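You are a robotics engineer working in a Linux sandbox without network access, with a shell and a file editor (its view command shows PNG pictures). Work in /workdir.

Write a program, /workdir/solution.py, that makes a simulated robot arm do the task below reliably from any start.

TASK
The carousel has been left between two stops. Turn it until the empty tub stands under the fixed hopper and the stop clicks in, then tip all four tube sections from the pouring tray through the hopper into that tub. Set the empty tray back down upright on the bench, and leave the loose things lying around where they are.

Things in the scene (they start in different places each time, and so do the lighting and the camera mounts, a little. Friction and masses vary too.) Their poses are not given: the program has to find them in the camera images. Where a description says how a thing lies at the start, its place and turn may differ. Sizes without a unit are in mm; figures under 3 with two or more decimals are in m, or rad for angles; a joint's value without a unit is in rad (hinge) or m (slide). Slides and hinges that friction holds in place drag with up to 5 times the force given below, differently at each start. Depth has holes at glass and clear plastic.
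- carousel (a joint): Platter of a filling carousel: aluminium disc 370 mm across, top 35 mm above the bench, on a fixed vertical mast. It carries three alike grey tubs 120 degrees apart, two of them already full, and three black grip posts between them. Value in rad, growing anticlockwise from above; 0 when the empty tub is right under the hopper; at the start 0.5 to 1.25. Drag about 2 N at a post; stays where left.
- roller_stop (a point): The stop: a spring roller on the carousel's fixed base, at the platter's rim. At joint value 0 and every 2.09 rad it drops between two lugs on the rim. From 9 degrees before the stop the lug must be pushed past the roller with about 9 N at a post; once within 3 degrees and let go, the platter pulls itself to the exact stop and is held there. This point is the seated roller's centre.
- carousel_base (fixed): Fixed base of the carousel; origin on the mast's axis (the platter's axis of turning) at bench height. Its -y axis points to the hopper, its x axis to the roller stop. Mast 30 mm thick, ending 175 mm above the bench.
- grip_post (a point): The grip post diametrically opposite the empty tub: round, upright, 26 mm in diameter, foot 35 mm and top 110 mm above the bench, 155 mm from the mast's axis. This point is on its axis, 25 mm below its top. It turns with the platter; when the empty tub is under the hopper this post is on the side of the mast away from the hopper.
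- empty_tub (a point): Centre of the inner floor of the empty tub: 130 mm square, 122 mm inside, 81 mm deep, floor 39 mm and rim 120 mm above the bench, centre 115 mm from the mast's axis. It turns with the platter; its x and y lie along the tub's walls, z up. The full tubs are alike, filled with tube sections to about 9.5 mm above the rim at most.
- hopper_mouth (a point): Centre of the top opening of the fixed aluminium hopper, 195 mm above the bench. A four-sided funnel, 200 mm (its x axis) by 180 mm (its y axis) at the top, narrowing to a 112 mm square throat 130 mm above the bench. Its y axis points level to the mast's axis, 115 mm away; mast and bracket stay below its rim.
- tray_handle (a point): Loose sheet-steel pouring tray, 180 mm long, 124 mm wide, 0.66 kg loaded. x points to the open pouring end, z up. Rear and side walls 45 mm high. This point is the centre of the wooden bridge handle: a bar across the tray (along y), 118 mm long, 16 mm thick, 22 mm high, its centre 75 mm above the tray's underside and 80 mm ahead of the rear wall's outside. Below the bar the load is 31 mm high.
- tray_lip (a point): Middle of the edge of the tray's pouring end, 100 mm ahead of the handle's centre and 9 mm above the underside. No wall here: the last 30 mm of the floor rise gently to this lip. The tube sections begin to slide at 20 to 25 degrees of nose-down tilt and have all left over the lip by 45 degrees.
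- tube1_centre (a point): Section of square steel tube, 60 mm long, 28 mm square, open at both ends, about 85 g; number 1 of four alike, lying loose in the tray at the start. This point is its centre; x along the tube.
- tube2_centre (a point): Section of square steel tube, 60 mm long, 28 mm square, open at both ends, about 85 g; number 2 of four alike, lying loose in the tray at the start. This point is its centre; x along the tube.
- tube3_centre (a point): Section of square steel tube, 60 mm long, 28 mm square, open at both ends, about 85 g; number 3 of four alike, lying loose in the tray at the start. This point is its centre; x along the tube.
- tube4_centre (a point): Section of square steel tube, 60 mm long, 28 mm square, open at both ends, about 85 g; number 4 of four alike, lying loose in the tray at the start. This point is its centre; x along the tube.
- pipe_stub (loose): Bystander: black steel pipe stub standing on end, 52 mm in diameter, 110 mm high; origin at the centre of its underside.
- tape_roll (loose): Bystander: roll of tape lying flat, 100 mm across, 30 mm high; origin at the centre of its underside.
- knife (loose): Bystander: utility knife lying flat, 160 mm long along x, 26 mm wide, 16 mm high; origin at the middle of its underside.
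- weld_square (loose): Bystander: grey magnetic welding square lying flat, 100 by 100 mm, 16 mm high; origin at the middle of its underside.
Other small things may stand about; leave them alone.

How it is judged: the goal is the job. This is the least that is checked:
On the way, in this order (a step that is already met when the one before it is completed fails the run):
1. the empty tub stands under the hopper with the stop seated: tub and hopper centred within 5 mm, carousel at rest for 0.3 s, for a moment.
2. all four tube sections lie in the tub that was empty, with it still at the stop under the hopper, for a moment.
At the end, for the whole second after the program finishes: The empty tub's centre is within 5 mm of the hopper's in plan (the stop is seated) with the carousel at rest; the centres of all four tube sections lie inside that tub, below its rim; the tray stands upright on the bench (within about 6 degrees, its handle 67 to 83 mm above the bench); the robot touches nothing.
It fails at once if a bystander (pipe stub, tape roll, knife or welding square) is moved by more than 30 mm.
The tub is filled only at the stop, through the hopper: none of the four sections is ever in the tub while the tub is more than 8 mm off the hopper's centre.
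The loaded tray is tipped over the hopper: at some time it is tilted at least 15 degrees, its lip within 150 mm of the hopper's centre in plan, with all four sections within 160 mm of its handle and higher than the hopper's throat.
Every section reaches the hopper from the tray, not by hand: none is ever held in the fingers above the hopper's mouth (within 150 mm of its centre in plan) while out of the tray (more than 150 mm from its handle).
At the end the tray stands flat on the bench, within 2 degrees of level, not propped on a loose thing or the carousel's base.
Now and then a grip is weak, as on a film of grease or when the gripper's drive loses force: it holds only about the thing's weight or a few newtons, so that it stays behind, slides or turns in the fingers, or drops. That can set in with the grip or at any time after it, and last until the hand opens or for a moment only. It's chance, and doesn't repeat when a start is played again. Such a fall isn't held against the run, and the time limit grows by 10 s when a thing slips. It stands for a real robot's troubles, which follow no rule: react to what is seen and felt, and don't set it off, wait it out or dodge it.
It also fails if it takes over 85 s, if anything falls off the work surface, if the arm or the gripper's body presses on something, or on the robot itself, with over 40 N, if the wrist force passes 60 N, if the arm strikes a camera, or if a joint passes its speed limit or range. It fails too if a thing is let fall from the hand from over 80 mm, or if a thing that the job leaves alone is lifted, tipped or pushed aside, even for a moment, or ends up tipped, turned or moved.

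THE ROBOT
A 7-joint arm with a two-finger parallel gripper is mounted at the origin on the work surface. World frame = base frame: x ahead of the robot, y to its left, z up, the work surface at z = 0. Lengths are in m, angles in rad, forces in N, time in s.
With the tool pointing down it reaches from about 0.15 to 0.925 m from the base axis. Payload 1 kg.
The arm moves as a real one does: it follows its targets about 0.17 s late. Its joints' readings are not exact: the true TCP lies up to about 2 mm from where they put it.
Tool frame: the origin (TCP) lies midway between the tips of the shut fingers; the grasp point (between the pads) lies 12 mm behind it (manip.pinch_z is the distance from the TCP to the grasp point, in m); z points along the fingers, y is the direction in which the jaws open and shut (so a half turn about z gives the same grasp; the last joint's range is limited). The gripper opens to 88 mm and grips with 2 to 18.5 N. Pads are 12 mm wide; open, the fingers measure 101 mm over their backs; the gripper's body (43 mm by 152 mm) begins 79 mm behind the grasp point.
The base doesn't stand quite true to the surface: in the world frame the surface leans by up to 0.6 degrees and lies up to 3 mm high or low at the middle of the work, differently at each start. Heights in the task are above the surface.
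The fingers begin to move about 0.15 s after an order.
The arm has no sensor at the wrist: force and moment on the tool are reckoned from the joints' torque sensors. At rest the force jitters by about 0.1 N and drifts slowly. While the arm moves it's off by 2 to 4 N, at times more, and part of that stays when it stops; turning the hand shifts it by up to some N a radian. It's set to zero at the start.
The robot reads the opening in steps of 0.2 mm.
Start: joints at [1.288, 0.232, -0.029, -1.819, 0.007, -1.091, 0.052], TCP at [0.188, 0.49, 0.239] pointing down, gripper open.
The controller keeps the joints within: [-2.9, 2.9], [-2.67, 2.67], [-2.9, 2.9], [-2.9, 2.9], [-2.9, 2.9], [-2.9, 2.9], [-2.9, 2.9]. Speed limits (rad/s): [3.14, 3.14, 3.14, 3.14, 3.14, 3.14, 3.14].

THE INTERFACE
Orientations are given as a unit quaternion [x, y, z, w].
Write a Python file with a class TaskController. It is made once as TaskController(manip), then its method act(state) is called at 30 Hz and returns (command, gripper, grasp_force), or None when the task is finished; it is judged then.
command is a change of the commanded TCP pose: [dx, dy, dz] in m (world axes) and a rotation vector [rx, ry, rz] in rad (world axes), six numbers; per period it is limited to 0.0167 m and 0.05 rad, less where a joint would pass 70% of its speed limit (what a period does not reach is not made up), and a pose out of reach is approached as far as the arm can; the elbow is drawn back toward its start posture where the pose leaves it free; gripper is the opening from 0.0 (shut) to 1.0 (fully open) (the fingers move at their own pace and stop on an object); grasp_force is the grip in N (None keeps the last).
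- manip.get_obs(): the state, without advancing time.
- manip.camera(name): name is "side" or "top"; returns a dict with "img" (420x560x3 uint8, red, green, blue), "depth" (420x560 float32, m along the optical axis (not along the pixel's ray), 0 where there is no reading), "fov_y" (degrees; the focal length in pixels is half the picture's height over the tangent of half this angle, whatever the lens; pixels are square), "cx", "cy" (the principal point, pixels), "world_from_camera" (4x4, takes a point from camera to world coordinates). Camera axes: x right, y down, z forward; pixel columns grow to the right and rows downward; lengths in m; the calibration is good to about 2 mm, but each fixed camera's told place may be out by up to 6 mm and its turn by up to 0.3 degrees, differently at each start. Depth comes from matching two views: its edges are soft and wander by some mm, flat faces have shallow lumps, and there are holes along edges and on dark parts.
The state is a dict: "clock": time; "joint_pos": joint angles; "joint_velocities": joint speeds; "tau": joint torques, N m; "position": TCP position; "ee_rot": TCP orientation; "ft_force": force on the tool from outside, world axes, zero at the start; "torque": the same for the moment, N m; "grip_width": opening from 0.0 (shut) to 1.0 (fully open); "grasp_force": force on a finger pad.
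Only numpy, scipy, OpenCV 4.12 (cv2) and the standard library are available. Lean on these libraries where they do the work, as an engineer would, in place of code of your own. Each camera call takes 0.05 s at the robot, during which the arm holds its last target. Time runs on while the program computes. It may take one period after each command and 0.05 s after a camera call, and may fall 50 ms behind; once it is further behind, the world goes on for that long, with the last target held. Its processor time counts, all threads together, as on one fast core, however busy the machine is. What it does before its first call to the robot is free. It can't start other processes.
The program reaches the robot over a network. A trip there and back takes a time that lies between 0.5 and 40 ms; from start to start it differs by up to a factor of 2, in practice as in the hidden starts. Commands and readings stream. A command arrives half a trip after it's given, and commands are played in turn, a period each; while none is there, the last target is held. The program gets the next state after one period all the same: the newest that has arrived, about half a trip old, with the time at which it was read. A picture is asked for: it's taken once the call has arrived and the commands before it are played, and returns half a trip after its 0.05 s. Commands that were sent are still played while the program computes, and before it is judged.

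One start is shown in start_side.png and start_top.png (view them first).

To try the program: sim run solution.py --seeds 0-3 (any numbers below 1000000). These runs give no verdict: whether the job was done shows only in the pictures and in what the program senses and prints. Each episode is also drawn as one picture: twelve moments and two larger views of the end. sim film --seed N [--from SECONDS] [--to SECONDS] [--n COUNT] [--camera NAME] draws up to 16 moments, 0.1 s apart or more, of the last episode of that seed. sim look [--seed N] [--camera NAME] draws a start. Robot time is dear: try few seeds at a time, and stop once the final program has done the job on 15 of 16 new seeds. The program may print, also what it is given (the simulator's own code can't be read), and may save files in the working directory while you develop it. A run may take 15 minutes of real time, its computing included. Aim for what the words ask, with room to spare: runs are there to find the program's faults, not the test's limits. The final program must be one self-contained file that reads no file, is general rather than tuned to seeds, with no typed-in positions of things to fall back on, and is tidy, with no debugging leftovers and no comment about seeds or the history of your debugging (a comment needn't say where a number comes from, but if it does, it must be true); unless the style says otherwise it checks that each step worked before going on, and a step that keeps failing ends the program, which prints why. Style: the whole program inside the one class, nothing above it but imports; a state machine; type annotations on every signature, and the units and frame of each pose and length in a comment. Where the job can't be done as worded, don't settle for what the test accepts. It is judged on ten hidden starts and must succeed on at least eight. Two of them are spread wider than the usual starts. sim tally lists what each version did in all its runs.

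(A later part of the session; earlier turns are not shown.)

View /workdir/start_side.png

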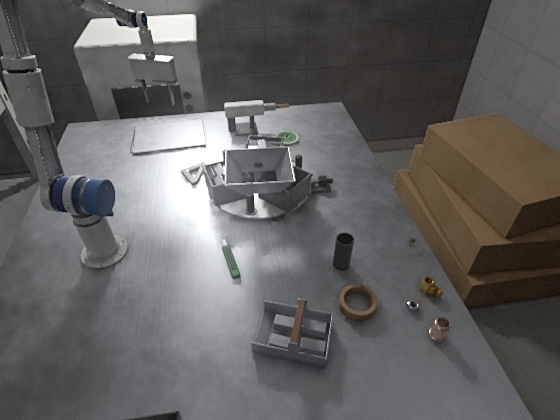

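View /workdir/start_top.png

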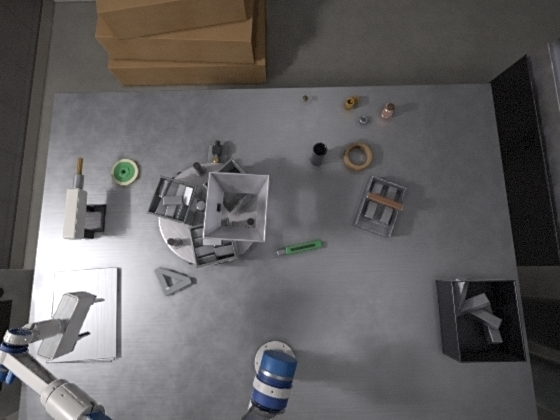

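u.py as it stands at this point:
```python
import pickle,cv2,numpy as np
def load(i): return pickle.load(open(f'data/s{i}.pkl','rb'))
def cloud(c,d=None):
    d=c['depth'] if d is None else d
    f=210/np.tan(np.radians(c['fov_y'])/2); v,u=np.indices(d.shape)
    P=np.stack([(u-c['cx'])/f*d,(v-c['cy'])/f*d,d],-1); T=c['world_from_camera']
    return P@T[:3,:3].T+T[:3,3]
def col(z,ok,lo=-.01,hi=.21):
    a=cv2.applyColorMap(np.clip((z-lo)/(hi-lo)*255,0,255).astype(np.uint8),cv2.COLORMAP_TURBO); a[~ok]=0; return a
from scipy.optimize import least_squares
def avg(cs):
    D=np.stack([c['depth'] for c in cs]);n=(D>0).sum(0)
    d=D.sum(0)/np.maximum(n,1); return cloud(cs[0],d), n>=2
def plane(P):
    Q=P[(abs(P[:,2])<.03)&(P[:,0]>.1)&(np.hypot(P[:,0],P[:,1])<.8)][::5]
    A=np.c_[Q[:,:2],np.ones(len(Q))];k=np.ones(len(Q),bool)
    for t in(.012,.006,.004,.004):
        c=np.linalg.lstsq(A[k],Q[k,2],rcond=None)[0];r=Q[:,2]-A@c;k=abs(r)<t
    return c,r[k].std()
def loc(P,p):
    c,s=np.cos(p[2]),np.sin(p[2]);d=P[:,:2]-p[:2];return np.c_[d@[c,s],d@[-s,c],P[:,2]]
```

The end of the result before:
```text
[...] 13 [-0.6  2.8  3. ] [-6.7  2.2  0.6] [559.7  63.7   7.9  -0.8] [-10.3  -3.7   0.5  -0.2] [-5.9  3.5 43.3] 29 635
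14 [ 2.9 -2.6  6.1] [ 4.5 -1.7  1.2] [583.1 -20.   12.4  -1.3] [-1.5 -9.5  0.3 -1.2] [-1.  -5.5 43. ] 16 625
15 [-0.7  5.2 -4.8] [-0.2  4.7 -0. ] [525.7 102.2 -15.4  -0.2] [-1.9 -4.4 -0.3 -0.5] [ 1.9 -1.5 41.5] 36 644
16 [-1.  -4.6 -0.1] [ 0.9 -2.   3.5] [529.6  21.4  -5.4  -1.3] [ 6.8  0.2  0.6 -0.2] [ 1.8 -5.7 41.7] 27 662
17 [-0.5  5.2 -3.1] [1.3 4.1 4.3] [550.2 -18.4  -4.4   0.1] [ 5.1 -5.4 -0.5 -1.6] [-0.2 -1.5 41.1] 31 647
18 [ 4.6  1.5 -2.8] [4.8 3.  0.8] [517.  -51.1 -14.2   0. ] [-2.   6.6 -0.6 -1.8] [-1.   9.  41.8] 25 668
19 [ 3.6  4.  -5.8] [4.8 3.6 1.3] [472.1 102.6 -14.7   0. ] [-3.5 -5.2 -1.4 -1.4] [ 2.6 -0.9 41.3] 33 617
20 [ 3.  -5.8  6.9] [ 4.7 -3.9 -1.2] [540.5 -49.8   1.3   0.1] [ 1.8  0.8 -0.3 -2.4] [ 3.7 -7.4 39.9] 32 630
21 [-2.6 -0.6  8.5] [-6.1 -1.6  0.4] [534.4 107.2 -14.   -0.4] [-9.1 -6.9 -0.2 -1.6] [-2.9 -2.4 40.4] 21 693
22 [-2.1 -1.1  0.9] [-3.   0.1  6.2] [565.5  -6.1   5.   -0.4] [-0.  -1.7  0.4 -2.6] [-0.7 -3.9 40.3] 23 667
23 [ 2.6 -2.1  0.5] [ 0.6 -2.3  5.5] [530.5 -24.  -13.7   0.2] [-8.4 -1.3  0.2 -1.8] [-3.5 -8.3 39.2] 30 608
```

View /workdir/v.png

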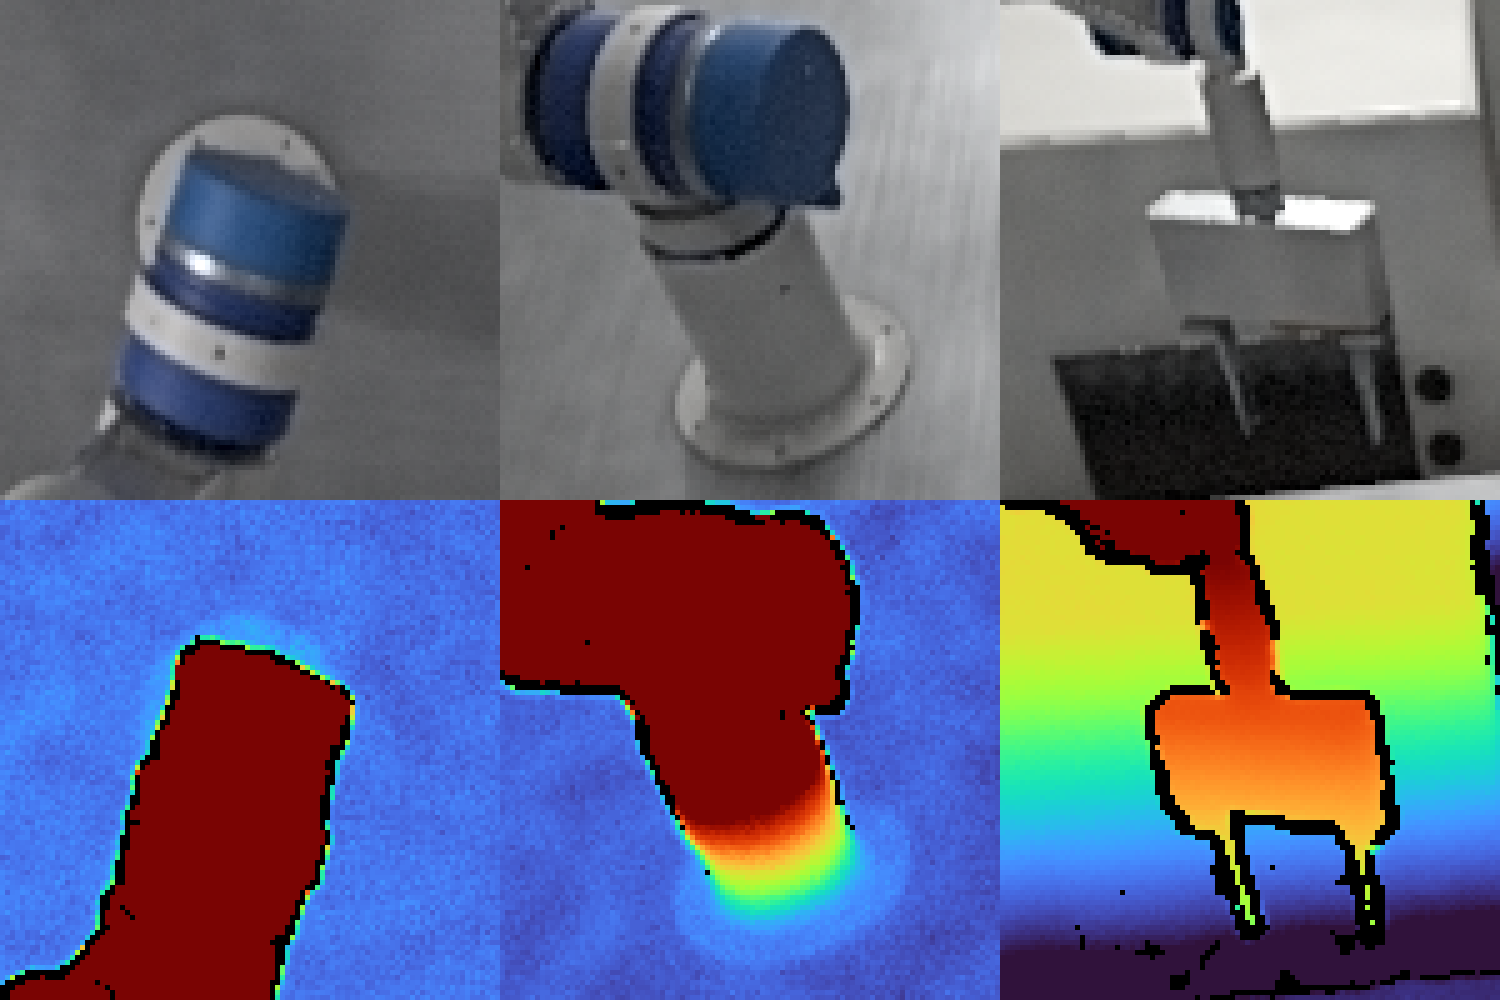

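```bash
cd /workdir; cat > solution.py <<'E'
from typing import Any, Callable, Generator

import cv2
import numpy as np
from scipy import ndimage
from scipy.optimize import least_squares
from scipy.spatial.transform import Rotation


class TaskController:
    """Turns the carousel to its stop, pours the tray through the hopper, puts the tray down.

    A state machine: each state is a generator that yields one command a period and returns
    the name of the next state.

    Units are m, rad, N and s throughout. Frames:
      bench   the world frame levelled onto the work surface, z = height above it. Every
              position, pose and force is in this frame unless its comment names another.
      base    on the mast's axis at bench height, -y toward the hopper.
      hopper  the base frame moved to under the hopper's centre.
      tray    at the handle's centre, x toward the lip, z up.
    A hand pose is [x, y, z, yaw, tilt]: the TCP, the heading of the tool's x axis (not
    wrapped, so that it tracks the last joint), and the turn about that axis from straight down.
    A tray pose is [x, y, z, yaw, pitch, roll] of the tray frame.
    """

    Command = tuple[np.ndarray, float, float]
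    Steps = Generator[Command, None, Any]

    # Robot (m, rad, N, s).
    PERIOD = 1 / 30
    FULL_OPENING = 0.088
    COLUMN_RADIUS = 0.0413  # the robot's foot column as the depth camera shows it
    WRIST_RANGE = 2.65  # usable hand yaw, either way from the direction in which the arm points
    GRIP_FORCE = 18.5
    TRAVEL_Z = 0.26  # TCP height that clears the hopper

    # Carousel (m; heights above the bench, half sizes in the hopper frame).
    PLATTER_RADIUS, PLATTER_Z = 0.185, 0.035
    TUB_ORBIT, TUB_HALF, TUB_FLOOR_Z, TUB_RIM_Z = 0.115, 0.065, 0.039, 0.120
    POST_ORBIT, POST_RADIUS, POST_TOP_Z = 0.155, 0.013, 0.110
    MOUTH_HALF, MOUTH_Z = np.array([0.100, 0.090]), 0.195
    THROAT_HALF, THROAT_Z = 0.056, 0.130
    SEATED = np.radians(1.8)  # largest seen platter angle that counts as at the stop

    # Tray (m, tray frame).
    HANDLE_Z = 0.075  # handle's centre above the underside
    LIP = np.array([0.100, 0.0, -0.066])
    TRAY_BOXES = np.array([  # centre, half size
        [[0.0, 0.0, 0.0], [0.008, 0.062, 0.011]],  # handle
        [[0.010, 0.061, -0.0525], [0.090, 0.001, 0.0225]],  # side walls
        [[0.010, -0.061, -0.0525], [0.090, 0.001, 0.0225]],
        [[-0.079, 0.0, -0.0525], [0.001, 0.062, 0.0225]],  # rear wall
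        [[0.010, 0.0, -0.0735], [0.090, 0.062, 0.0015]],  # floor
    ])
    GRIP_DEPTH = 0.002  # grasp point below the handle's centre
    POUR_TILT = np.radians(52)

    # Plan grid of the bench (m).
    CELL = 0.004
    GRID_ORIGIN = np.array([0.10, -0.80])
    GRID_SHAPE = (215, 400)

    MAX_TRIES = 4

    class Failure(Exception):
        """The job can't go on; the message says why."""

    def __init__(self, manip: Any) -> None:
        self.manip = manip
        self.obs: dict = {}
        self.level = Rotation.identity()  # world from bench
        self.origin = np.zeros(3)  # bench frame's origin (m, world frame)
        self.camera_fix: dict[str, tuple[Rotation, np.ndarray]] = {}  # bench from told world
        self.hand = np.zeros(5)  # commanded hand pose
        self.opening = self.FULL_OPENING  # commanded (m)
        self.mast = np.zeros(2)  # mast's axis (m)
        self.base_yaw = 0.0  # heading of the base frame (rad)
        self.angle = 0.0  # platter's angle from the stop (rad)
        self.tray = np.zeros(6)  # tray pose where it was last seen standing
        self.clearance = np.zeros(self.GRID_SHAPE)  # plan distance to the nearest thing (m)
        self.side = 1  # tray yaw = hand yaw + side * pi / 2
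        self.pour_yaw = 0.0  # hand yaw for pouring (rad)
        self.tries: dict[str, int] = {}
        self.state = "survey"
        self.machine = self._run()

    def act(self, state: dict) -> Command | None:
        self.obs = state
        return next(self.machine, None)

    # ------------------------------------------------------------------ states

    def _run(self) -> Steps:
        states = {
            "survey": self._survey,
            "grip_post": self._grip_post,
            "turn": self._turn,
            "check_stop": self._check_stop,
            "grip_tray": self._grip_tray,
            "lift": self._lift,
            "pour": self._pour,
            "set_down": self._set_down,
            "inspect": self._inspect,
        }
        try:
            while self.state != "done":
                self.tries[self.state] = self.tries.get(self.state, 0) + 1
                if self.tries[self.state] > self.MAX_TRIES:
                    raise self.Failure(f"no success in {self.MAX_TRIES} tries")
                self.state = yield from states[self.state]()
            print("Done.")
        except self.Failure as reason:
            print(f"Stopped in '{self.state}': {reason}.")

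    def _survey(self) -> Steps:
        """Calibrate the cameras and find the carousel and the tray."""
        points = self._calibrate()
        self._find_carousel(points)
        self._find_tray(points)
        x_axis = self._tool_rotation().apply([1, 0, 0])
        self.hand = np.r_[self._tcp(), np.arctan2(x_axis[1], x_axis[0]), 0.0]
        yield from self._wait(self.PERIOD)
        return "grip_post"

    def _grip_post(self) -> Steps:
        """Take the post opposite the empty tub, with the jaws along its path."""
        start, end = self._post(self.angle), self._post(0.0)
        yaws = self.base_yaw + self.angle + np.pi / 2 + np.pi * np.arange(-3, 4)
        yaw = min(yaws, key=lambda y: max(self._twist(start, y), self._twist(end, y - self.angle)))
        self.opening = 0.065
        yield from self._travel(start, yaw)
        yield from self._move(self._at_height(self.POST_TOP_Z + 0.025))
        yield from self._settle()
        blocked = yield from self._lower(self.POST_TOP_Z - 0.025 - self.manip.pinch_z)
        if not blocked:
            yield from self._close()
            if abs(self._width() - 2 * self.POST_RADIUS) < 0.004:
                return "turn"
        print("Missed the post.")
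        yield from self._release(0.065)
        return "check_stop"

    def _turn(self) -> Steps:
        """Lead the post along its circle to the stop, giving way to radial force."""
        start = self.hand.copy()
        axis = start[:2] - (self._post(self.angle) - self.mast)  # mast as felt through the post
        for s in self._ramp(0.6 + abs(self.angle) / 0.45):
            arm = self._post(self.angle * (1 - s)) - self.mast
            outward = arm / self.POST_ORBIT
            axis += outward * self._give(self._force()[:2] @ outward, 5.0)
            yield self._command(np.r_[axis + arm, start[2], start[3] - s * self.angle, 0.0])
        yield from self._wait(0.4)
        yield from self._release(0.065)
        return "check_stop"

    def _check_stop(self) -> Steps:
        """Look whether the stop is seated, from beside the tray where the arm hides nothing."""
        yield from self._travel(self.tray[:2], self._plan_tray_grip())
        yield from self._wait(0.2)
        self._find_angle(self._look())
        if abs(self.angle) < self.SEATED:
            return "grip_tray"
        print(f"The platter is {np.degrees(self.angle):.1f} degrees off the stop.")
        return "grip_post"

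    def _grip_tray(self) -> Steps:
        """Take the handle by its middle."""
        self.opening = 0.055
        yield from self._travel(self.tray[:2], self._plan_tray_grip())
        yield from self._move(self._at_height(self.tray[2] + 0.03))
        yield from self._settle()
        blocked = yield from self._lower(self.tray[2] - self.GRIP_DEPTH - self.manip.pinch_z)
        if not blocked:
            yield from self._close()
            if not self._hand_empty():
                return "lift"
        print("Missed the handle.")
        yield from self._release(0.055)
        return "inspect"

    def _lift(self) -> Steps:
        yield from self._move(self._at_height(self._pour_pose(0.0)[2]), 0.18, stop=self._hand_empty)
        if self._hand_empty():
            print("Lost the tray.")
            yield from self._release(0.055)
            return "inspect"
        return "pour"

    def _pour(self) -> Steps:
        yield from self._move(self._pour_pose(0.0), 0.18, 0.9)
        for s in self._ramp(3.5):
            yield self._command(self._pour_pose(s * self.POUR_TILT))
        yield from self._wait(0.6)
        for s in self._ramp(1.5):
            yield self._command(self._pour_pose((1 - s) * self.POUR_TILT))
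        return "set_down"

    def _set_down(self) -> Steps:
        """Stand the tray on a free part of the bench."""
        spot, yaw = self._free_spot()
        rest_z = self.HANDLE_Z - self.GRIP_DEPTH - self.manip.pinch_z
        yield from self._move(np.r_[spot, self.hand[2], yaw, 0.0], 0.2, 0.9)
        yield from self._move(self._at_height(rest_z + 0.025), 0.18)
        yield from self._settle()
        yield from self._lower(rest_z - 0.006, 0.02, 6.0)
        yield from self._release(0.055)
        return "inspect"

    def _inspect(self) -> Steps:
        yield from self._travel(np.array([0.15, -0.45]), -1.2)
        yield from self._wait(0.2)
        points = self._look()
        self._find_angle(points)
        self._find_tray(points)
        return "done" if "pour" in self.tries else "grip_tray"

    # ---------------------------------------------------------------- planning

    @staticmethod
    def _heading(yaw: float) -> np.ndarray:
        """Unit vector in plan."""
        return np.array([np.cos(yaw), np.sin(yaw)])

    @staticmethod
    def _twist(xy: np.ndarray, yaw: float) -> float:
        """About how far the last joint is from its middle with the hand at xy and yaw (rad)."""
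        return abs(np.arctan2(xy[1], xy[0]) - yaw)

    def _hopper(self) -> np.ndarray:
        """The hopper's centre in plan (m)."""
        return self.mast + self.TUB_ORBIT * self._heading(self.base_yaw - np.pi / 2)

    def _post(self, angle: float) -> np.ndarray:
        """The grip post's place in plan (m) at a platter angle (rad)."""
        return self.mast + self.POST_ORBIT * self._heading(self.base_yaw + np.pi / 2 + angle)

    def _plan_tray_grip(self) -> float:
        """Choose a grip and a pouring direction that the wrist can join; returns the grip's yaw.

        Pouring toward the mast is preferred, as the hopper is widest across that direction.
        """
        hopper = self._hopper()
        outward = self.base_yaw + (np.pi if self._heading(self.base_yaw) @ hopper < 0 else 0.0)
        plans = []
        for rank, heading in enumerate((self.base_yaw + np.pi / 2, outward)):
            stand = hopper - self.LIP[0] * self._heading(heading)
            for side in (1, -1):
                grip = self._untwisted(self.tray[:2], self.tray[3] - side * np.pi / 2)
                pour = self._untwisted(stand, heading - side * np.pi / 2)
                # Tilting the hand turns the last joint further.
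                twist = max(self._twist(self.tray[:2], grip), self._twist(stand, pour) + 0.5)
                plans.append((max(twist, self.WRIST_RANGE), rank, twist, side, grip, pour))
        *_, self.side, grip, self.pour_yaw = min(plans)
        return grip

    def _untwisted(self, xy: np.ndarray, yaw: float, period: float = 2 * np.pi) -> float:
        """The equivalent of a hand yaw (rad) that twists the wrist least at xy."""
        return yaw + period * round((np.arctan2(xy[1], xy[0]) - yaw) / period)

    def _pour_pose(self, tilt: float) -> np.ndarray:
        """Hand pose that holds the lip just short of the hopper's centre at a nose-down tilt."""
        heading = self.pour_yaw + self.side * np.pi / 2
        above_mouth = np.interp(np.degrees(tilt), [0, 25, 50], [0.035, 0.005, 0.0])
        lip = np.r_[self._hopper() - 0.035 * self._heading(heading), self.MOUTH_Z + above_mouth]
        tcp = np.array([0.0, 0.0, -self.GRIP_DEPTH - self.manip.pinch_z])  # tray frame
        position = lip + Rotation.from_euler("ZY", [heading, tilt]).apply(tcp - self.LIP)
        return np.r_[position, self.pour_yaw, -self.side * tilt]

    def _free_spot(self) -> tuple[np.ndarray, float]:
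        """Handle place (m) and hand yaw (rad) near the tray's old place, with room all round."""
        footprint = np.mgrid[-0.08:0.10:13j, -0.062:0.062:9j].reshape(2, -1).T  # tray frame
        shifts = np.mgrid[-0.16:0.16:17j, -0.16:0.16:17j].reshape(2, -1).T
        reach = np.linalg.norm(self.tray[:2] + shifts, axis=1)
        shifts = shifts[((reach > 0.38) & (reach < 0.70)) | ~shifts.any(axis=1)]
        old_yaw = self._untwisted(self.tray[:2], self.tray[3] - self.side * np.pi / 2)
        options = []
        for yaw in np.linspace(self.hand[3], old_yaw, 5):
            c, s = self._heading(yaw + self.side * np.pi / 2)
            covered = self.tray[:2] + shifts[:, None] + footprint @ [[c, s], [-s, c]]
            cells = (covered - self.GRID_ORIGIN) / self.CELL
            room = ndimage.map_coordinates(self.clearance, cells.T, order=0).min(axis=0)
            score = (np.minimum(room, 0.045) - 0.05 * np.linalg.norm(shifts, axis=1)
                     - 0.003 * abs(yaw - self.hand[3]))
            options.append((score.max(), self.tray[:2] + shifts[score.argmax()], yaw))
        return max(options, key=lambda option: option[0])[1:]

    # ------------------------------------------------------------------ motion

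    def _tcp(self) -> np.ndarray:
        return self.level.inv().apply(self.obs["position"] - self.origin)

    def _tool_rotation(self) -> Rotation:
        return self.level.inv() * Rotation.from_quat(self.obs["ee_rot"])

    def _force(self) -> np.ndarray:
        return self.level.inv().apply(np.array(self.obs["ft_force"]))

    def _width(self) -> float:
        return self.obs["grip_width"] * self.FULL_OPENING

    def _hand_empty(self) -> bool:
        return self._width() < 0.008

    @staticmethod
    def _rotation(hand: np.ndarray) -> Rotation:
        """Tool orientation of a hand pose."""
        return Rotation.from_euler("ZX", [hand[3], np.pi + hand[4]])

    @staticmethod
    def _give(force: float, slack: float) -> float:
        """Step (m a period) that gives way to the part of a force beyond slack (N)."""
        return float(np.clip(2e-5 * (force - np.clip(force, -slack, slack)), -4e-4, 4e-4))

    def _at_height(self, z: float) -> np.ndarray:
        return np.r_[self.hand[:2], z, self.hand[3:]]

    def _ramp(self, duration: float) -> np.ndarray:
        """Smooth progress from 0 to 1, one value a period."""
        count = int(np.ceil(duration / self.PERIOD))
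        return (1 - np.cos(np.pi * np.arange(1, count + 1) / count)) / 2

    def _step(self, shift: np.ndarray, turn: np.ndarray) -> Command:
        """The robot's command for a shift (m) and a rotation vector (rad) in bench axes."""
        change = self.level.apply([shift, turn]).ravel()
        return change, self.opening / self.FULL_OPENING, self.GRIP_FORCE

    def _command(self, hand: np.ndarray) -> Command:
        """The command that takes the target to a hand pose in one period."""
        previous, self.hand = self.hand, hand
        turn = self._rotation(hand) * self._rotation(previous).inv()
        return self._step(hand[:3] - previous[:3], turn.as_rotvec())

    def _wait(self, duration: float) -> Steps:
        for _ in range(round(duration / self.PERIOD)):
            yield self._command(self.hand)

    def _move(self, goal: np.ndarray, speed: float = 0.27, turn_speed: float = 0.9,
              stop: Callable[[], bool] | None = None) -> Steps:
        """Go straight to a hand pose at mean speeds (m/s, rad/s); True if stop cut it short."""
        start, change = self.hand, goal - self.hand
        if np.abs(change).max() < 1e-4:
            return False
        distance = np.linalg.norm(change[:3])
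        duration = max(distance / speed, np.linalg.norm(change[3:]) / turn_speed, 2 * distance ** 0.5)
        for s in self._ramp(duration):
            if stop and stop():
                return True
            yield self._command(start + s * change)
        return False

    def _travel(self, xy: np.ndarray, yaw: float) -> Steps:
        """Take the empty hand over everything to above xy."""
        if self.hand[2] < self.TRAVEL_Z - 0.03:
            yield from self._move(self._at_height(self.TRAVEL_Z))
        yield from self._move(np.r_[xy, self.TRAVEL_Z, yaw, 0.0])

    def _settle(self) -> Steps:
        """In free space, let the arm arrive and take out what it is off its target."""
        yield from self._wait(0.35)
        shift = self.hand[:3] - self._tcp()
        turn = (self._rotation(self.hand) * self._tool_rotation().inv()).as_rotvec()
        count = 1 + int(max(np.linalg.norm(shift) / 0.003, np.linalg.norm(turn) / 0.015))
        for _ in range(count):
            yield self._step(shift / count, turn / count)

    def _lower(self, z: float, speed: float = 0.06, limit: float = 10.0) -> Steps:
        """Go down to TCP height z; True if something pushed back with limit (N) first."""
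        unloaded = self._force()[2]
        touched = yield from self._move(self._at_height(z), speed,
                                        stop=lambda: self._force()[2] - unloaded > limit)
        if touched:
            yield self._command(self._at_height(min(self._tcp()[2], self.hand[2] + 0.016)))
        yield from self._wait(0.25)
        return touched

    def _close(self) -> Steps:
        """Shut the fingers, letting the hand centre itself on what they meet."""
        unloaded = self._force()
        jaws = self._heading(self.hand[3] + np.pi / 2)
        self.opening = 0.0
        for _ in range(round(1.2 / self.PERIOD)):
            shift = jaws * self._give((self._force() - unloaded)[:2] @ jaws, 1.5)
            yield self._command(self.hand + np.r_[shift, 0.0, 0.0, 0.0])

    def _release(self, opening: float) -> Steps:
        """Open the fingers to a width (m)."""
        self.opening = opening
        for _ in range(round(1.5 / self.PERIOD)):
            if self._width() > opening - 0.004:
                return
            yield self._command(self.hand)

    # -------------------------------------------------------------- perception

    def _capture(self, name: str, count: int) -> np.ndarray:
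        """Points (m, world frame as the camera is told it) from the mean of some depth pictures."""
        shots = [self.manip.camera(name) for _ in range(count)]
        depths = np.stack([shot["depth"] for shot in shots])
        readings = (depths > 0).sum(axis=0)
        rows, cols = np.nonzero(readings > count / 2)
        depth = depths.sum(axis=0)[rows, cols] / readings[rows, cols]
        shot = shots[0]
        focal = depths.shape[1] / 2 / np.tan(np.radians(shot["fov_y"]) / 2)
        rays = np.c_[(cols - shot["cx"]) / focal, (rows - shot["cy"]) / focal, np.ones(len(rows))]
        pose = np.asarray(shot["world_from_camera"])
        points = rays * depth[:, None] @ pose[:3, :3].T + pose[:3, 3]
        return points[(np.hypot(points[:, 0], points[:, 1]) < 1.0) & (points[:, 2] > -0.04)]

    def _look(self, count: int = 2) -> np.ndarray:
        """Points of both cameras (m)."""
        return np.vstack([turn.apply(self._capture(name, count)) + shift
                          for name, (turn, shift) in self.camera_fix.items()])

    def _calibrate(self) -> np.ndarray:
        """Set up the bench frame and correct the cameras' told poses; returns their points (m).

        The bench gives each camera's lean and height, the hopper ties the two together in
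        plan, and the robot's foot column ties them to the robot.
        """
        clouds, hoppers, leans, heights = {}, {}, [], []
        for name in ("top", "side"):
            points = self._capture(name, 4)
            slope_x, slope_y, height = self._fit_bench(points)
            lean = Rotation.from_rotvec([slope_y, -slope_x, 0.0])
            shift = np.array([0.0, 0.0, -height])
            self.camera_fix[name] = (lean.inv(), shift)
            clouds[name] = lean.inv().apply(points) + shift
            guess = hoppers["top"] if hoppers else self._spot_hopper(clouds[name])
            hoppers[name] = self._fit_hopper(clouds[name], guess)
            leans.append(lean)
            heights.append(hoppers[name][:2] @ [slope_x, slope_y] + height)

        side = clouds["side"]
        column = side[(np.hypot(side[:, 0], side[:, 1]) < 0.07) & (abs(side[:, 2] - 0.07) < 0.04), :2]
        hopper = (hoppers["top"] + hoppers["side"]) / 2
        if len(column) > 100:
            foot = self._fit(lambda xy: np.linalg.norm(column - xy, axis=1) - self.COLUMN_RADIUS,
                             np.zeros(2))
            hopper[:2] = 0.3 * hopper[:2] + 0.7 * (hoppers["side"][:2] - foot)
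        for name, (_, shift) in self.camera_fix.items():
            shift[:2] = hopper[:2] - hoppers[name][:2]
            clouds[name][:, :2] += shift[:2]

        # The cameras' heights are less sure than the bench's own, so they count for a third.
        self.level = Rotation.concatenate(leans).mean()
        self.origin[2] = np.mean(heights) / 3 - self.level.apply(np.r_[hopper[:2], 0.0])[2]
        self.base_yaw = hopper[2]
        self.mast = hopper[:2] + self.TUB_ORBIT * self._heading(self.base_yaw + np.pi / 2)
        return np.vstack(list(clouds.values()))

    @staticmethod
    def _fit(residuals: Callable[[np.ndarray], np.ndarray], guess: np.ndarray) -> np.ndarray:
        """Parameters that minimise distances (m), outliers aside."""
        step = least_squares(lambda change: residuals(guess + change), np.zeros(len(guess)),
                             loss="cauchy", f_scale=0.003, x_scale=0.01, ftol=1e-5, max_nfev=25)
        return guess + step.x

    @staticmethod
    def _fit_bench(points: np.ndarray) -> np.ndarray:
        """[a, b, c] of the surface z = a x + b y + c (m, the points' frame)."""
        near = points[(abs(points[:, 2]) < 0.03) & (points[:, 0] > 0.1)
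                      & (np.hypot(points[:, 0], points[:, 1]) < 0.8)][::5]
        design = np.c_[near[:, :2], np.ones(len(near))]
        plane = np.array([0.0, 0.0, np.median(near[:, 2])])
        for band in (0.015, 0.008, 0.004, 0.004):
            inliers = abs(design @ plane - near[:, 2]) < band
            plane = np.linalg.lstsq(design[inliers], near[inliers, 2], rcond=None)[0]
        return plane

    def _local(self, points: np.ndarray, xy: np.ndarray, yaw: float) -> np.ndarray:
        """Points in a frame that stands on the bench at xy (m) with a heading (rad)."""
        c, s = self._heading(yaw)
        return (points - np.r_[xy, 0.0]) @ np.array([[c, -s, 0], [s, c, 0], [0, 0, 1]])

    def _rasterise(self, points: np.ndarray) -> tuple[np.ndarray, np.ndarray, np.ndarray]:
        """Point counts on the plan grid, the points that lie on it, and their cells."""
        cells = np.rint((points[:, :2] - self.GRID_ORIGIN) / self.CELL).astype(int)
        inside = ((cells >= 0) & (cells < self.GRID_SHAPE)).all(axis=1)
        counts = np.zeros(self.GRID_SHAPE, int)
        np.add.at(counts, tuple(cells[inside].T), 1)
        return counts, points[inside], cells[inside]

    def _clusters(self, points: np.ndarray, least: int) -> list[np.ndarray]:
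        """Groups of at least so many points that hang together in plan."""
        counts, points, cells = self._rasterise(points)
        labels = ndimage.label(ndimage.binary_dilation(counts))[0][tuple(cells.T)]
        return [points[labels == label] for label in np.flatnonzero(np.bincount(labels) >= least)]

    @staticmethod
    def _outline(points: np.ndarray) -> tuple[np.ndarray, float, float, float]:
        """Centre, length, width (m) and long side's heading (rad) of the points' plan rectangle."""
        centre, (a, b), degrees = cv2.minAreaRect((points[:, :2] * 1000).astype(np.float32))
        yaw = np.radians(degrees + (90 if b > a else 0))
        return np.array(centre) / 1000, max(a, b) / 1000, min(a, b) / 1000, yaw

    @staticmethod
    def _solid(*beyond: np.ndarray) -> np.ndarray:
        """Signed distance to a box or cylinder, from how far points lie beyond each of its bounds."""
        excess = np.array(beyond)
        return np.linalg.norm(np.maximum(excess, 0), axis=0) + np.minimum(excess.max(axis=0), 0)

    def _funnel_distance(self, points: np.ndarray) -> np.ndarray:
        """Distance (m) of hopper-frame points from the funnel's walls, negative inside."""
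        flare = (self.MOUTH_HALF - self.THROAT_HALF) / (self.MOUTH_Z - self.THROAT_Z)
        half = self.THROAT_HALF + flare * (points[:, 2:] - self.THROAT_Z)
        return ((abs(points[:, :2]) - half) / np.hypot(1, flare)).max(axis=1)

    def _platter_distance(self, points: np.ndarray, mast: np.ndarray, yaw: float) -> np.ndarray:
        """Distance (m) of points from the tubs and posts, with a tub at heading yaw from mast."""
        offset = points[:, :2] - mast
        radius, z = np.hypot(*offset.T), points[:, 2]
        from_post = abs((np.arctan2(offset[:, 1], offset[:, 0]) - yaw) % (2 * np.pi / 3) - np.pi / 3)
        along, across = radius * self._heading(np.pi / 3 - from_post)
        tub = self._solid(abs(along - self.TUB_ORBIT) - self.TUB_HALF, across - self.TUB_HALF,
                          z - self.TUB_RIM_Z)
        along, across = radius * self._heading(from_post)
        post = self._solid(np.hypot(along - self.POST_ORBIT, across) - self.POST_RADIUS,
                           z - self.POST_TOP_Z)
        return np.minimum(np.maximum(tub, 0), abs(post))

    def _tray_distance(self, points: np.ndarray) -> np.ndarray:
        """Distance (m) of tray-frame points from the tray."""
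        return np.min([self._solid(*(abs(points - centre) - half).T)
                       for centre, half in self.TRAY_BOXES], axis=0)

    @staticmethod
    def _in_tray_frame(points: np.ndarray, tray: np.ndarray) -> np.ndarray:
        return (points - tray[:3]) @ Rotation.from_euler("ZYX", tray[3:]).as_matrix()

    def _spot_hopper(self, points: np.ndarray) -> np.ndarray:
        """Rough [x, y, yaw] of the hopper frame: a rim of the right size, the tubs to one side."""
        tubs = points[abs(points[:, 2] - self.TUB_RIM_Z) < 0.015, :2]
        for rim in self._clusters(points[abs(points[:, 2] - self.MOUTH_Z) < 0.012], 100):
            centre, length, width, yaw = self._outline(rim)
            if np.allclose([length, width], 2 * self.MOUTH_HALF + 0.01, atol=0.03):
                toward = (tubs[np.linalg.norm(tubs - centre, axis=1) < 0.3] - centre).sum(axis=0)
                yaws = yaw + np.pi / 2 * np.arange(-2, 2)
                return np.r_[centre, max(yaws, key=lambda y: toward @ self._heading(y + np.pi / 2))]
        raise self.Failure("the hopper is not to be seen")

    def _fit_hopper(self, points: np.ndarray, guess: np.ndarray) -> np.ndarray:
        """[x, y, yaw] of the hopper frame, fitted to the funnel's walls."""
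        walls = points[(points[:, 2] > self.THROAT_Z + 0.01) & (points[:, 2] < self.MOUTH_Z - 0.007)]
        walls = walls[abs(self._funnel_distance(self._local(walls, guess[:2], guess[2]))) < 0.025]
        if len(walls) < 200:
            raise self.Failure("too little of the hopper is to be seen")
        return self._fit(lambda p: self._funnel_distance(self._local(walls, p[:2], p[2])), guess)

    def _platter_points(self, points: np.ndarray) -> np.ndarray:
        """The points that can belong to the tubs and posts."""
        points = points[(points[:, 2] > self.PLATTER_Z + 0.02) & (points[:, 2] < self.TUB_RIM_Z + 0.004)]
        return points[np.linalg.norm(points[:, :2] - self.mast, axis=1) < self.PLATTER_RADIUS + 0.02]

    def _find_angle(self, points: np.ndarray) -> None:
        """Measure the platter's angle: the tubs' pattern first, then which tub is the emptiest."""
        parts = self._platter_points(points)
        third = 2 * np.pi / 3
        rough = min(np.arange(0, third, 0.04), key=lambda yaw: np.minimum(
            self._platter_distance(parts[::4], self.mast, yaw), 0.02).sum())
        yaw = self._fit(lambda p: self._platter_distance(parts, self.mast, p[0]), np.array([rough]))[0]
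        low = points[abs(points[:, 2] - self.TUB_FLOOR_Z - 0.015) < 0.025]

        def floor_seen(heading: float) -> int:
            local = self._local(low, self.mast + self.TUB_ORBIT * self._heading(heading), heading)
            return int((abs(local[:, :2]).max(axis=1) < self.TUB_HALF - 0.012).sum())

        empty = max(yaw + third * np.arange(3), key=floor_seen)
        self.angle = (empty - self.base_yaw + np.pi / 2 + np.pi) % (2 * np.pi) - np.pi

    def _find_carousel(self, points: np.ndarray) -> None:
        """Sharpen the mast's place about the hopper by the tubs and posts around it."""
        self._find_angle(points)
        parts, hopper = self._platter_points(points), self._hopper()
        fit = self._fit(lambda p: self._platter_distance(parts, p[:2], p[2]),
                        np.r_[self.mast, self.base_yaw - np.pi / 2 + self.angle])
        self.dbg = (fit[:2] - self.mast)
        toward = fit[:2] - hopper
        self.base_yaw = np.arctan2(-toward[0], toward[1])
        self.mast = hopper + self.TUB_ORBIT * self._heading(self.base_yaw + np.pi / 2)
        self._find_angle(points)

    def _find_tray(self, points: np.ndarray) -> None:
        """Find the standing tray by its handle and walls, and map the room around it."""
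        raised = points[(points[:, 2] > 0.009) & (points[:, 2] < self.MOUTH_Z + 0.01)]
        loose = raised[np.linalg.norm(raised[:, :2] - self.mast, axis=1) > self.PLATTER_RADIUS + 0.015]
        fits = []
        for bar in self._clusters(loose[abs(loose[:, 2] - self.HANDLE_Z - 0.01) < 0.018], 40):
            centre, length, width, yaw = self._outline(bar)
            if 0.10 < length < 0.15 and width < 0.04:
                near = loose[(np.linalg.norm(loose[:, :2] - centre, axis=1) < 0.13)
                             & (loose[:, 2] > 0.02) & (loose[:, 2] < 0.11)]
                for heading in (yaw, yaw + np.pi):
                    f = lambda p: self._tray_distance(self._in_tray_frame(near, np.r_[p[:2], self.HANDLE_Z, p[2], 0, 0]))
                    p = self._fit(f, np.r_[centre, heading])
                    fits.append((np.mean(abs(f(p)) < 0.005), np.r_[p[:2], self.HANDLE_Z, p[2], 0, 0], centre, heading))
        if not fits:
            raise self.Failure("no upright tray is to be seen")
        self.fits = sorted(fits, key=lambda fit: -fit[0])
        self.tray = self.fits[0][1]
        others = raised[self._tray_distance(self._in_tray_frame(raised, self.tray * [1, 1, 1, 1, 0, 0]) * [1, 1, 0] - [0, 0, 0.0735]) > 0.01]
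        occupied = self._rasterise(np.vstack(self._clusters(others, 8)))[0] > 0
        seen = ndimage.binary_closing(self._rasterise(points)[0], iterations=6)
        self.clearance = ndimage.distance_transform_edt(seen & ~occupied) * self.CELL
E
cat > off.py <<'E'
from u import *
import time,sys
from solution import TaskController as T
np.set_printoptions(precision=1,suppress=True,linewidth=200)
class M:
    pinch_z=.0115
    def __init__(s,d): s.d=d;s.i=0
    def camera(s,n): s.i+=1;return s.d[n][s.i%3]
for i in range(24):
    d=load(i);c=T(M(d));t=time.process_time();c.act(d['s']);t=time.process_time()-t
    o=[]
    for n in('top',):
      r,sh=c.camera_fix[n];P=r.apply(c._capture(n,3))+sh
      for a in (0,-2.094):
        p=c._post(c.angle+a);Q=P[(np.linalg.norm(P[:,:2]-p,axis=1)<.03)&(P[:,2]>.1)];o.append((Q[:,:2].mean(0)-p)*1e3)
    f=c.fits;g=c._plan_tray_grip();c.hand[3]=c.pour_yaw;sp,y=c._free_spot()
    print(i,f'{t:.2f}',c.mast*1e3,np.degrees([c.base_yaw,c.angle]),c.dbg*1e3,*o,'tray',c.tray[:2]*1e3,round(np.degrees(c.tray[3])%360),[int(x[0]*100) for x in f],(f[0][2]-c.tray[:2])*1e3,np.degrees([f[0][3]-c.tray[3],g,c.pour_yaw,y]),(sp-c.tray[:2])*100)
E
OMP_NUM_THREADS=1 python3 off.py
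```

```text
0 0.47 [529.2 179.5] [-17.1  63.9] [ 0.9 -1.2] [-2.2 -1.8] [-2.9 -0.1] tray [ 468.6 -191.2] 108 [27, 25] [ -6.5 -20. ] [  0.4  18.2 -17.1  18.2] [-16. -16.]
1 0.47 [516.1 217.5] [16.  41.3] [-1.4 -1.7] [ 1.7 -3.1] [-1.4 -0.1] tray [ 528.8 -189.9] 79 [28, 24] [  7.  -13.3] [  2.2 -11.3  16.   16. ] [ -4. -16.]
2 0.44 [502.3  12.5] [-14.5  54.9] [ 1.1 -0.7] [-2.5  0.1] [-3.9  0.1] tray [ 490.1 -399.4] 350 [28, 28] [-19.9  -9.6] [   0.1 -100.1  -14.5  -35.9] [-16.   0.]
3 0.49 [540.3 113.1] [ 3.1 32.3] [-0.4 -0.2] [-1.6 -1.9] [-3.7 -1.8] tray [ 394.8 -250. ] 118 [24, 22] [ 15.7 -11.2] [ 0.2 27.9  3.1 27.9] [-14. -12.]
4 0.48 [581.9  86.9] [-14.6  54.9] [ 0.6 -0.1] [-1.8 -1.6] [-1.6 -2.4] tray [ 368.9 -345. ] 129 [26, 24] [22.3 -3.4] [  1.3  38.8 -14.6 -14.6] [-6. 12.]
5 0.51 [544.8  92.9] [-8.8 29. ] [-0.6 -0.3] [-3.3 -1.2] [-2.6 -0.1] tray [ 482.3 -325.5] 14 [30, 29, 24, 23] [-16.  -15.1] [ -3.3 -76.2  -8.8 -25.7] [-16.  -6.]
6 0.51 [550.9 179.5] [-9.  61.9] [-0.2  0. ] [-1.1 -2.2] [-1.7 -0.7] tray [ 583.  -218.7] 125 [27, 22] [25.2 -4.9] [ 0.9 34.5 -9.   1.9] [-8.  2.]
7 0.45 [555.3 156.8] [-9.1 41.3] [ 0.  -0.3] [-0.1 -2.6] [-2.1 -2.2] tray [ 586.  -322.4] 331 [28, 27] [-22.6  -0.7] [  -2.6 -119.1   -9.1  -36.6] [-16.  12.]
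8 0.54 [552.4 135.1] [10.1 65.7] [-0.9 -0.1] [-3.  -1.7] [-0.7 -1. ] tray [ 454.6 -366.6] 133 [28, 28] [27.  -2.4] [ 0.2 43.3 10.1 18.4] [-14.  10.]
9 0.52 [536.3 147.4] [ 9.1 59.9] [ 1.1 -0.3] [-0.2 -0. ] [-2.6 -4.6] tray [ 641.3 -216.5] 87 [29, 25] [-12. -12.] [ 0.6 -3.4  9.1 -0.3] [0. 0.]
10 0.44 [542.3 150.8] [-12.   50.4] [-0.1 -0.2] [-1.9 -1.2] [-2.1 -1.7] tray [ 440.9 -224.1] 39 [28, 26] [ -4.9 -20.1] [ -1.3 -51.5 -12.  -12. ] [-14. -14.]
11 0.50 [513.8 161.5] [-16.3  35.4] [ 0.3 -0.1] [-0.5 -0.9] [-2.3 -2.6] tray [ 474.9 -268.1] 60 [25, 23] [-19.5  -6.5] [ -1.3 -29.9 -16.3 -26.5] [-16. -16.]
12 0.45 [470.4 234.2] [-11.2  43.8] [ 0.4 -0.5] [-0.3 -4.4] [-3.2 -0.7] tray [ 536.7 -311. ] 228 [24, 24] [ 5.6 26.2] [ -2.3 -42.3  78.8  78.8] [-14.  -8.]
13 0.27 [537.6 173.6] [ 8.4 52. ] [-0.3 -0.1] [-1.5 -3.3] [-3.4 -3.9] tray [ 559.1 -297.1] 339 [29, 28] [-11.9  27.4] [   0.1 -110.9    8.4 -110.9] [-10. -16.]
14 0.37 [556.6  89.9] [13.  55.6] [-0.7 -0.6] [ 1.3 -1.7] [-2.2 -2.3] tray [ 577.  -210.9] 2 [28, 26] [-17.7  -9.9] [ -1.5 -87.6  13.   13. ] [-16. -16.]
15 0.25 [554.  210.5] [-15.8  53.4] [ 0.7 -0.1] [-0.5 -0.1] [-2.2 -1.2] tray [ 523.8 -278.6] 171 [28, 28] [ 19.6 -14.6] [ -0.8  80.6 -15.8   8.3] [-16. -16.]
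16 0.26 [544.7 141. ] [-5.1 55.1] [-0.3  0. ] [0.8 0.4] [-2.5 -0.5] tray [ 466.2 -374.2] 319 [27, 26] [-22.4   4.9] [   1.1 -130.7   -5.1  -36.5] [-16.  12.]
17 0.24 [564.3  92.8] [-4.7 37.9] [0.3 0.3] [-1.7  0.1] [-0.7 -1.6] tray [ 488.3 -293.1] 33 [29, 27] [-21.9   5.7] [ -2.  -57.4  -4.7 -17.9] [-16. -12.]
18 0.24 [544.6  60.7] [-14.5  70.2] [-0.3 -1.1] [-1.8 -2.2] [-1.9 -2.3] tray [ 411.4 -375.9] 31 [28, 27] [ -7.1 -18.5] [  1.2 -58.5 -14.5 -14.5] [14.  6.]
19 0.21 [497.1 210. ] [-15.  42.] [-0.7 -0.5] [-1.2 -2.3] [-1.6 -0.5] tray [ 633.3 -207. ] 5 [28, 27] [-15.7 -12.3] [  0.5 -84.6 -15.  -49.8] [-16.  -4.]
20 0.23 [538.   70.8] [ 1. 46.] [ 0.4 -1. ] [-0.7 -2. ] [-3.  -1.3] tray [ 425.2 -280.6] 35 [29, 27] [ -6.2 -20.2] [  1.1 -55.2   1.  -13. ] [-14. -12.]
21 0.37 [556.8 214.2] [-14.   55.4] [-0.1 -0.1] [-1.5 -3.3] [-4.3 -1. ] tray [ 498.9 -262. ] 194 [27, 25] [22.4 -6.7] [ -0.9 103.7 -14.   74.3] [-16. -16.]
22 0.30 [556.4 109.5] [ 5.4 47.9] [-0.4 -0.6] [-1.  -3.2] [-4.2 -2.7] tray [ 584.8 -354.7] 37 [30, 26] [-21.7   2.4] [ -2.3 -53.2   5.4   5.4] [-14. -14.]
23 0.25 [553.1  91.4] [-13.3  56.5] [-0.7 -0.2] [-0.4 -1.8] [-1.9 -0.5] tray [ 528.7 -446.5] 348 [29, 28] [-16.4  21.3] [  -0.3 -101.7  -13.3  -13.3] [-16.  10.]
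```

```bash
cd /workdir; sed -i 's/for heading in (yaw, yaw + np.pi):/for heading in (yaw - np.pi \/ 2, yaw + np.pi \/ 2):/' solution.py
cat >> off.py <<'E'
    if i<12:
      tl=[]
      for n in('top','side'):
        r,sh=c.camera_fix[n];P=c._in_tray_frame(r.apply(c._capture(n,3))+sh,c.tray);P=P[(abs(P[:,:2])<.14).all(1)];P=P[np.argsort(P[:,2])]
        im=np.zeros((280,280,3),np.uint8);C=col(P[:,2:]+.075,np.ones((len(P),1),bool),-.005,.09)[:,0]
        for p,k in zip(P,C): cv2.circle(im,(round(p[0]*1e3+140),round(p[1]*1e3+140)),1,k.tolist(),-1)
        cv2.rectangle(im,(60,78),(240,202),(255,255,255));cv2.rectangle(im,(132,78),(148,202),(255,255,255));tl.append(im)
      globals().setdefault('IM',[]).append(np.hstack(tl))
cv2.imwrite('v.png',np.vstack([np.hstack(IM[r*3:r*3+3]) for r in range(4)]))
E
OMP_NUM_THREADS=1 python3 off.py | sed 's/\[.*tray//'
```

View /workdir/v.png

```text
0 0.36  [ 460.3 -213.5] 199 [52, 43] [1.8 2.3] [  0.1 108.6 -17.1 -17.1] [-12. -12.]
1 0.24  [ 537.8 -210.5] 350 [50, 43] [-2.   7.3] [   1.4 -100.5   16.    16. ] [  0. -10.]
2 0.25  [ 468.1 -411.4] 260 [51, 39] [2.1 2.4] [  -0.2 -189.8  -14.5  -14.5] [-6. -6.]
3 0.21  [ 409.9 -262.8] 28 [51, 42] [0.7 1.5] [ -0.  -61.9   3.1   3.1] [-10. -12.]
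4 0.23  [ 391.6 -351.1] 40 [51, 41] [-0.4  2.7] [ -0.1 -49.9 -14.6 -14.6] [14.  6.]
5 0.28  [ 466.9 -345.2] 283 [53, 39, 14, 13] [-0.6  4.6] [  -3.  -166.5   -8.8   -8.8] [-6. -8.]
6 0.26  [ 606.2 -226.7] 35 [53, 42] [2.  3.2] [  0.4 -54.9  -9.   -9. ] [-14. -12.]
7 0.23  [ 561.6 -326. ] 241 [50, 38] [1.8 2.9] [ -2.9 -28.8  80.9  80.9] [-14.  -6.]
8 0.24  [ 479.7 -369.4] 44 [51, 41] [1.8 0.4] [ -0.6 -46.   10.1  10.1] [-12. -14.]
9 0.33  [ 625.8 -234. ] 177 [51, 41] [3.4 5.5] [ 0.5 86.7  9.1  9.1] [-14. -12.]
10 0.24  [ 436.2 -248.4] 308 [50, 39] [-0.2  4.1] [  -1.2 -141.6  -12.   -12. ] [ -2. -12.]
11 0.23  [ 454.1 -277.2] 149 [47, 39] [1.3 2.5] [ -0.5  59.3 -16.3 -16.3] [-4. -8.]
12 0.23  [ 540.5 -286.9] 137 [51, 42] [1.8 2.1] [ -1.7  47.1 -11.2 -11.2] [-8. -6.]
13 0.24  [ 546.4 -273.9] 70 [52, 38] [0.8 4.2] [ -0.5 -20.2   8.4   8.4] [  2. -10.]
14 0.21  [ 559.  -226.6] 272 [49, 38] [0.3 5.7] [ -1.2   2.1 103.  103. ] [-8. -6.]
15 0.25  [ 540.5 -297.1] 260 [50, 37] [2.9 3.9] [ -0.1 -10.   74.2  74.2] [-8.  0.]
16 0.24  [ 441.4 -373.1] 229 [50, 40] [2.4 3.8] [  0.9 -40.6  84.9  22.2] [ -8. -14.]
17 0.22  [ 464.1 -289. ] 122 [52, 41] [2.3 1.6] [-1.1 31.7 -4.7 -4.7] [-12.  -2.]
18 0.27  [ 403.7 -399. ] 302 [53, 40] [0.5 4.6] [   0.8 -148.1  -14.5  -47.9] [  0. -14.]
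19 0.24  [ 615.7 -224.7] 276 [52, 40] [1.9 5.4] [ 0.3  5.6 75.  75. ] [-8. -8.]
20 0.22  [ 418.8 -304.1] 305 [52, 40] [0.2 3.2] [   0.9 -145.     1.     1. ] [ -2. -12.]
21 0.24  [ 520.3 -272.9] 284 [46, 35] [1.  4.1] [  -1.6 -165.6  -14.   -14. ] [  0. -16.]
22 0.21  [ 560.2 -352.6] 125 [51, 41] [2.9 0.2] [-0.9 35.4  5.4 35.4] [-6.  0.]
23 0.21  [ 513.9 -425.8] 78 [51, 37] [-1.5  0.6] [ -0.  -12.  -13.3 -12. ] [-4.  6.]
```

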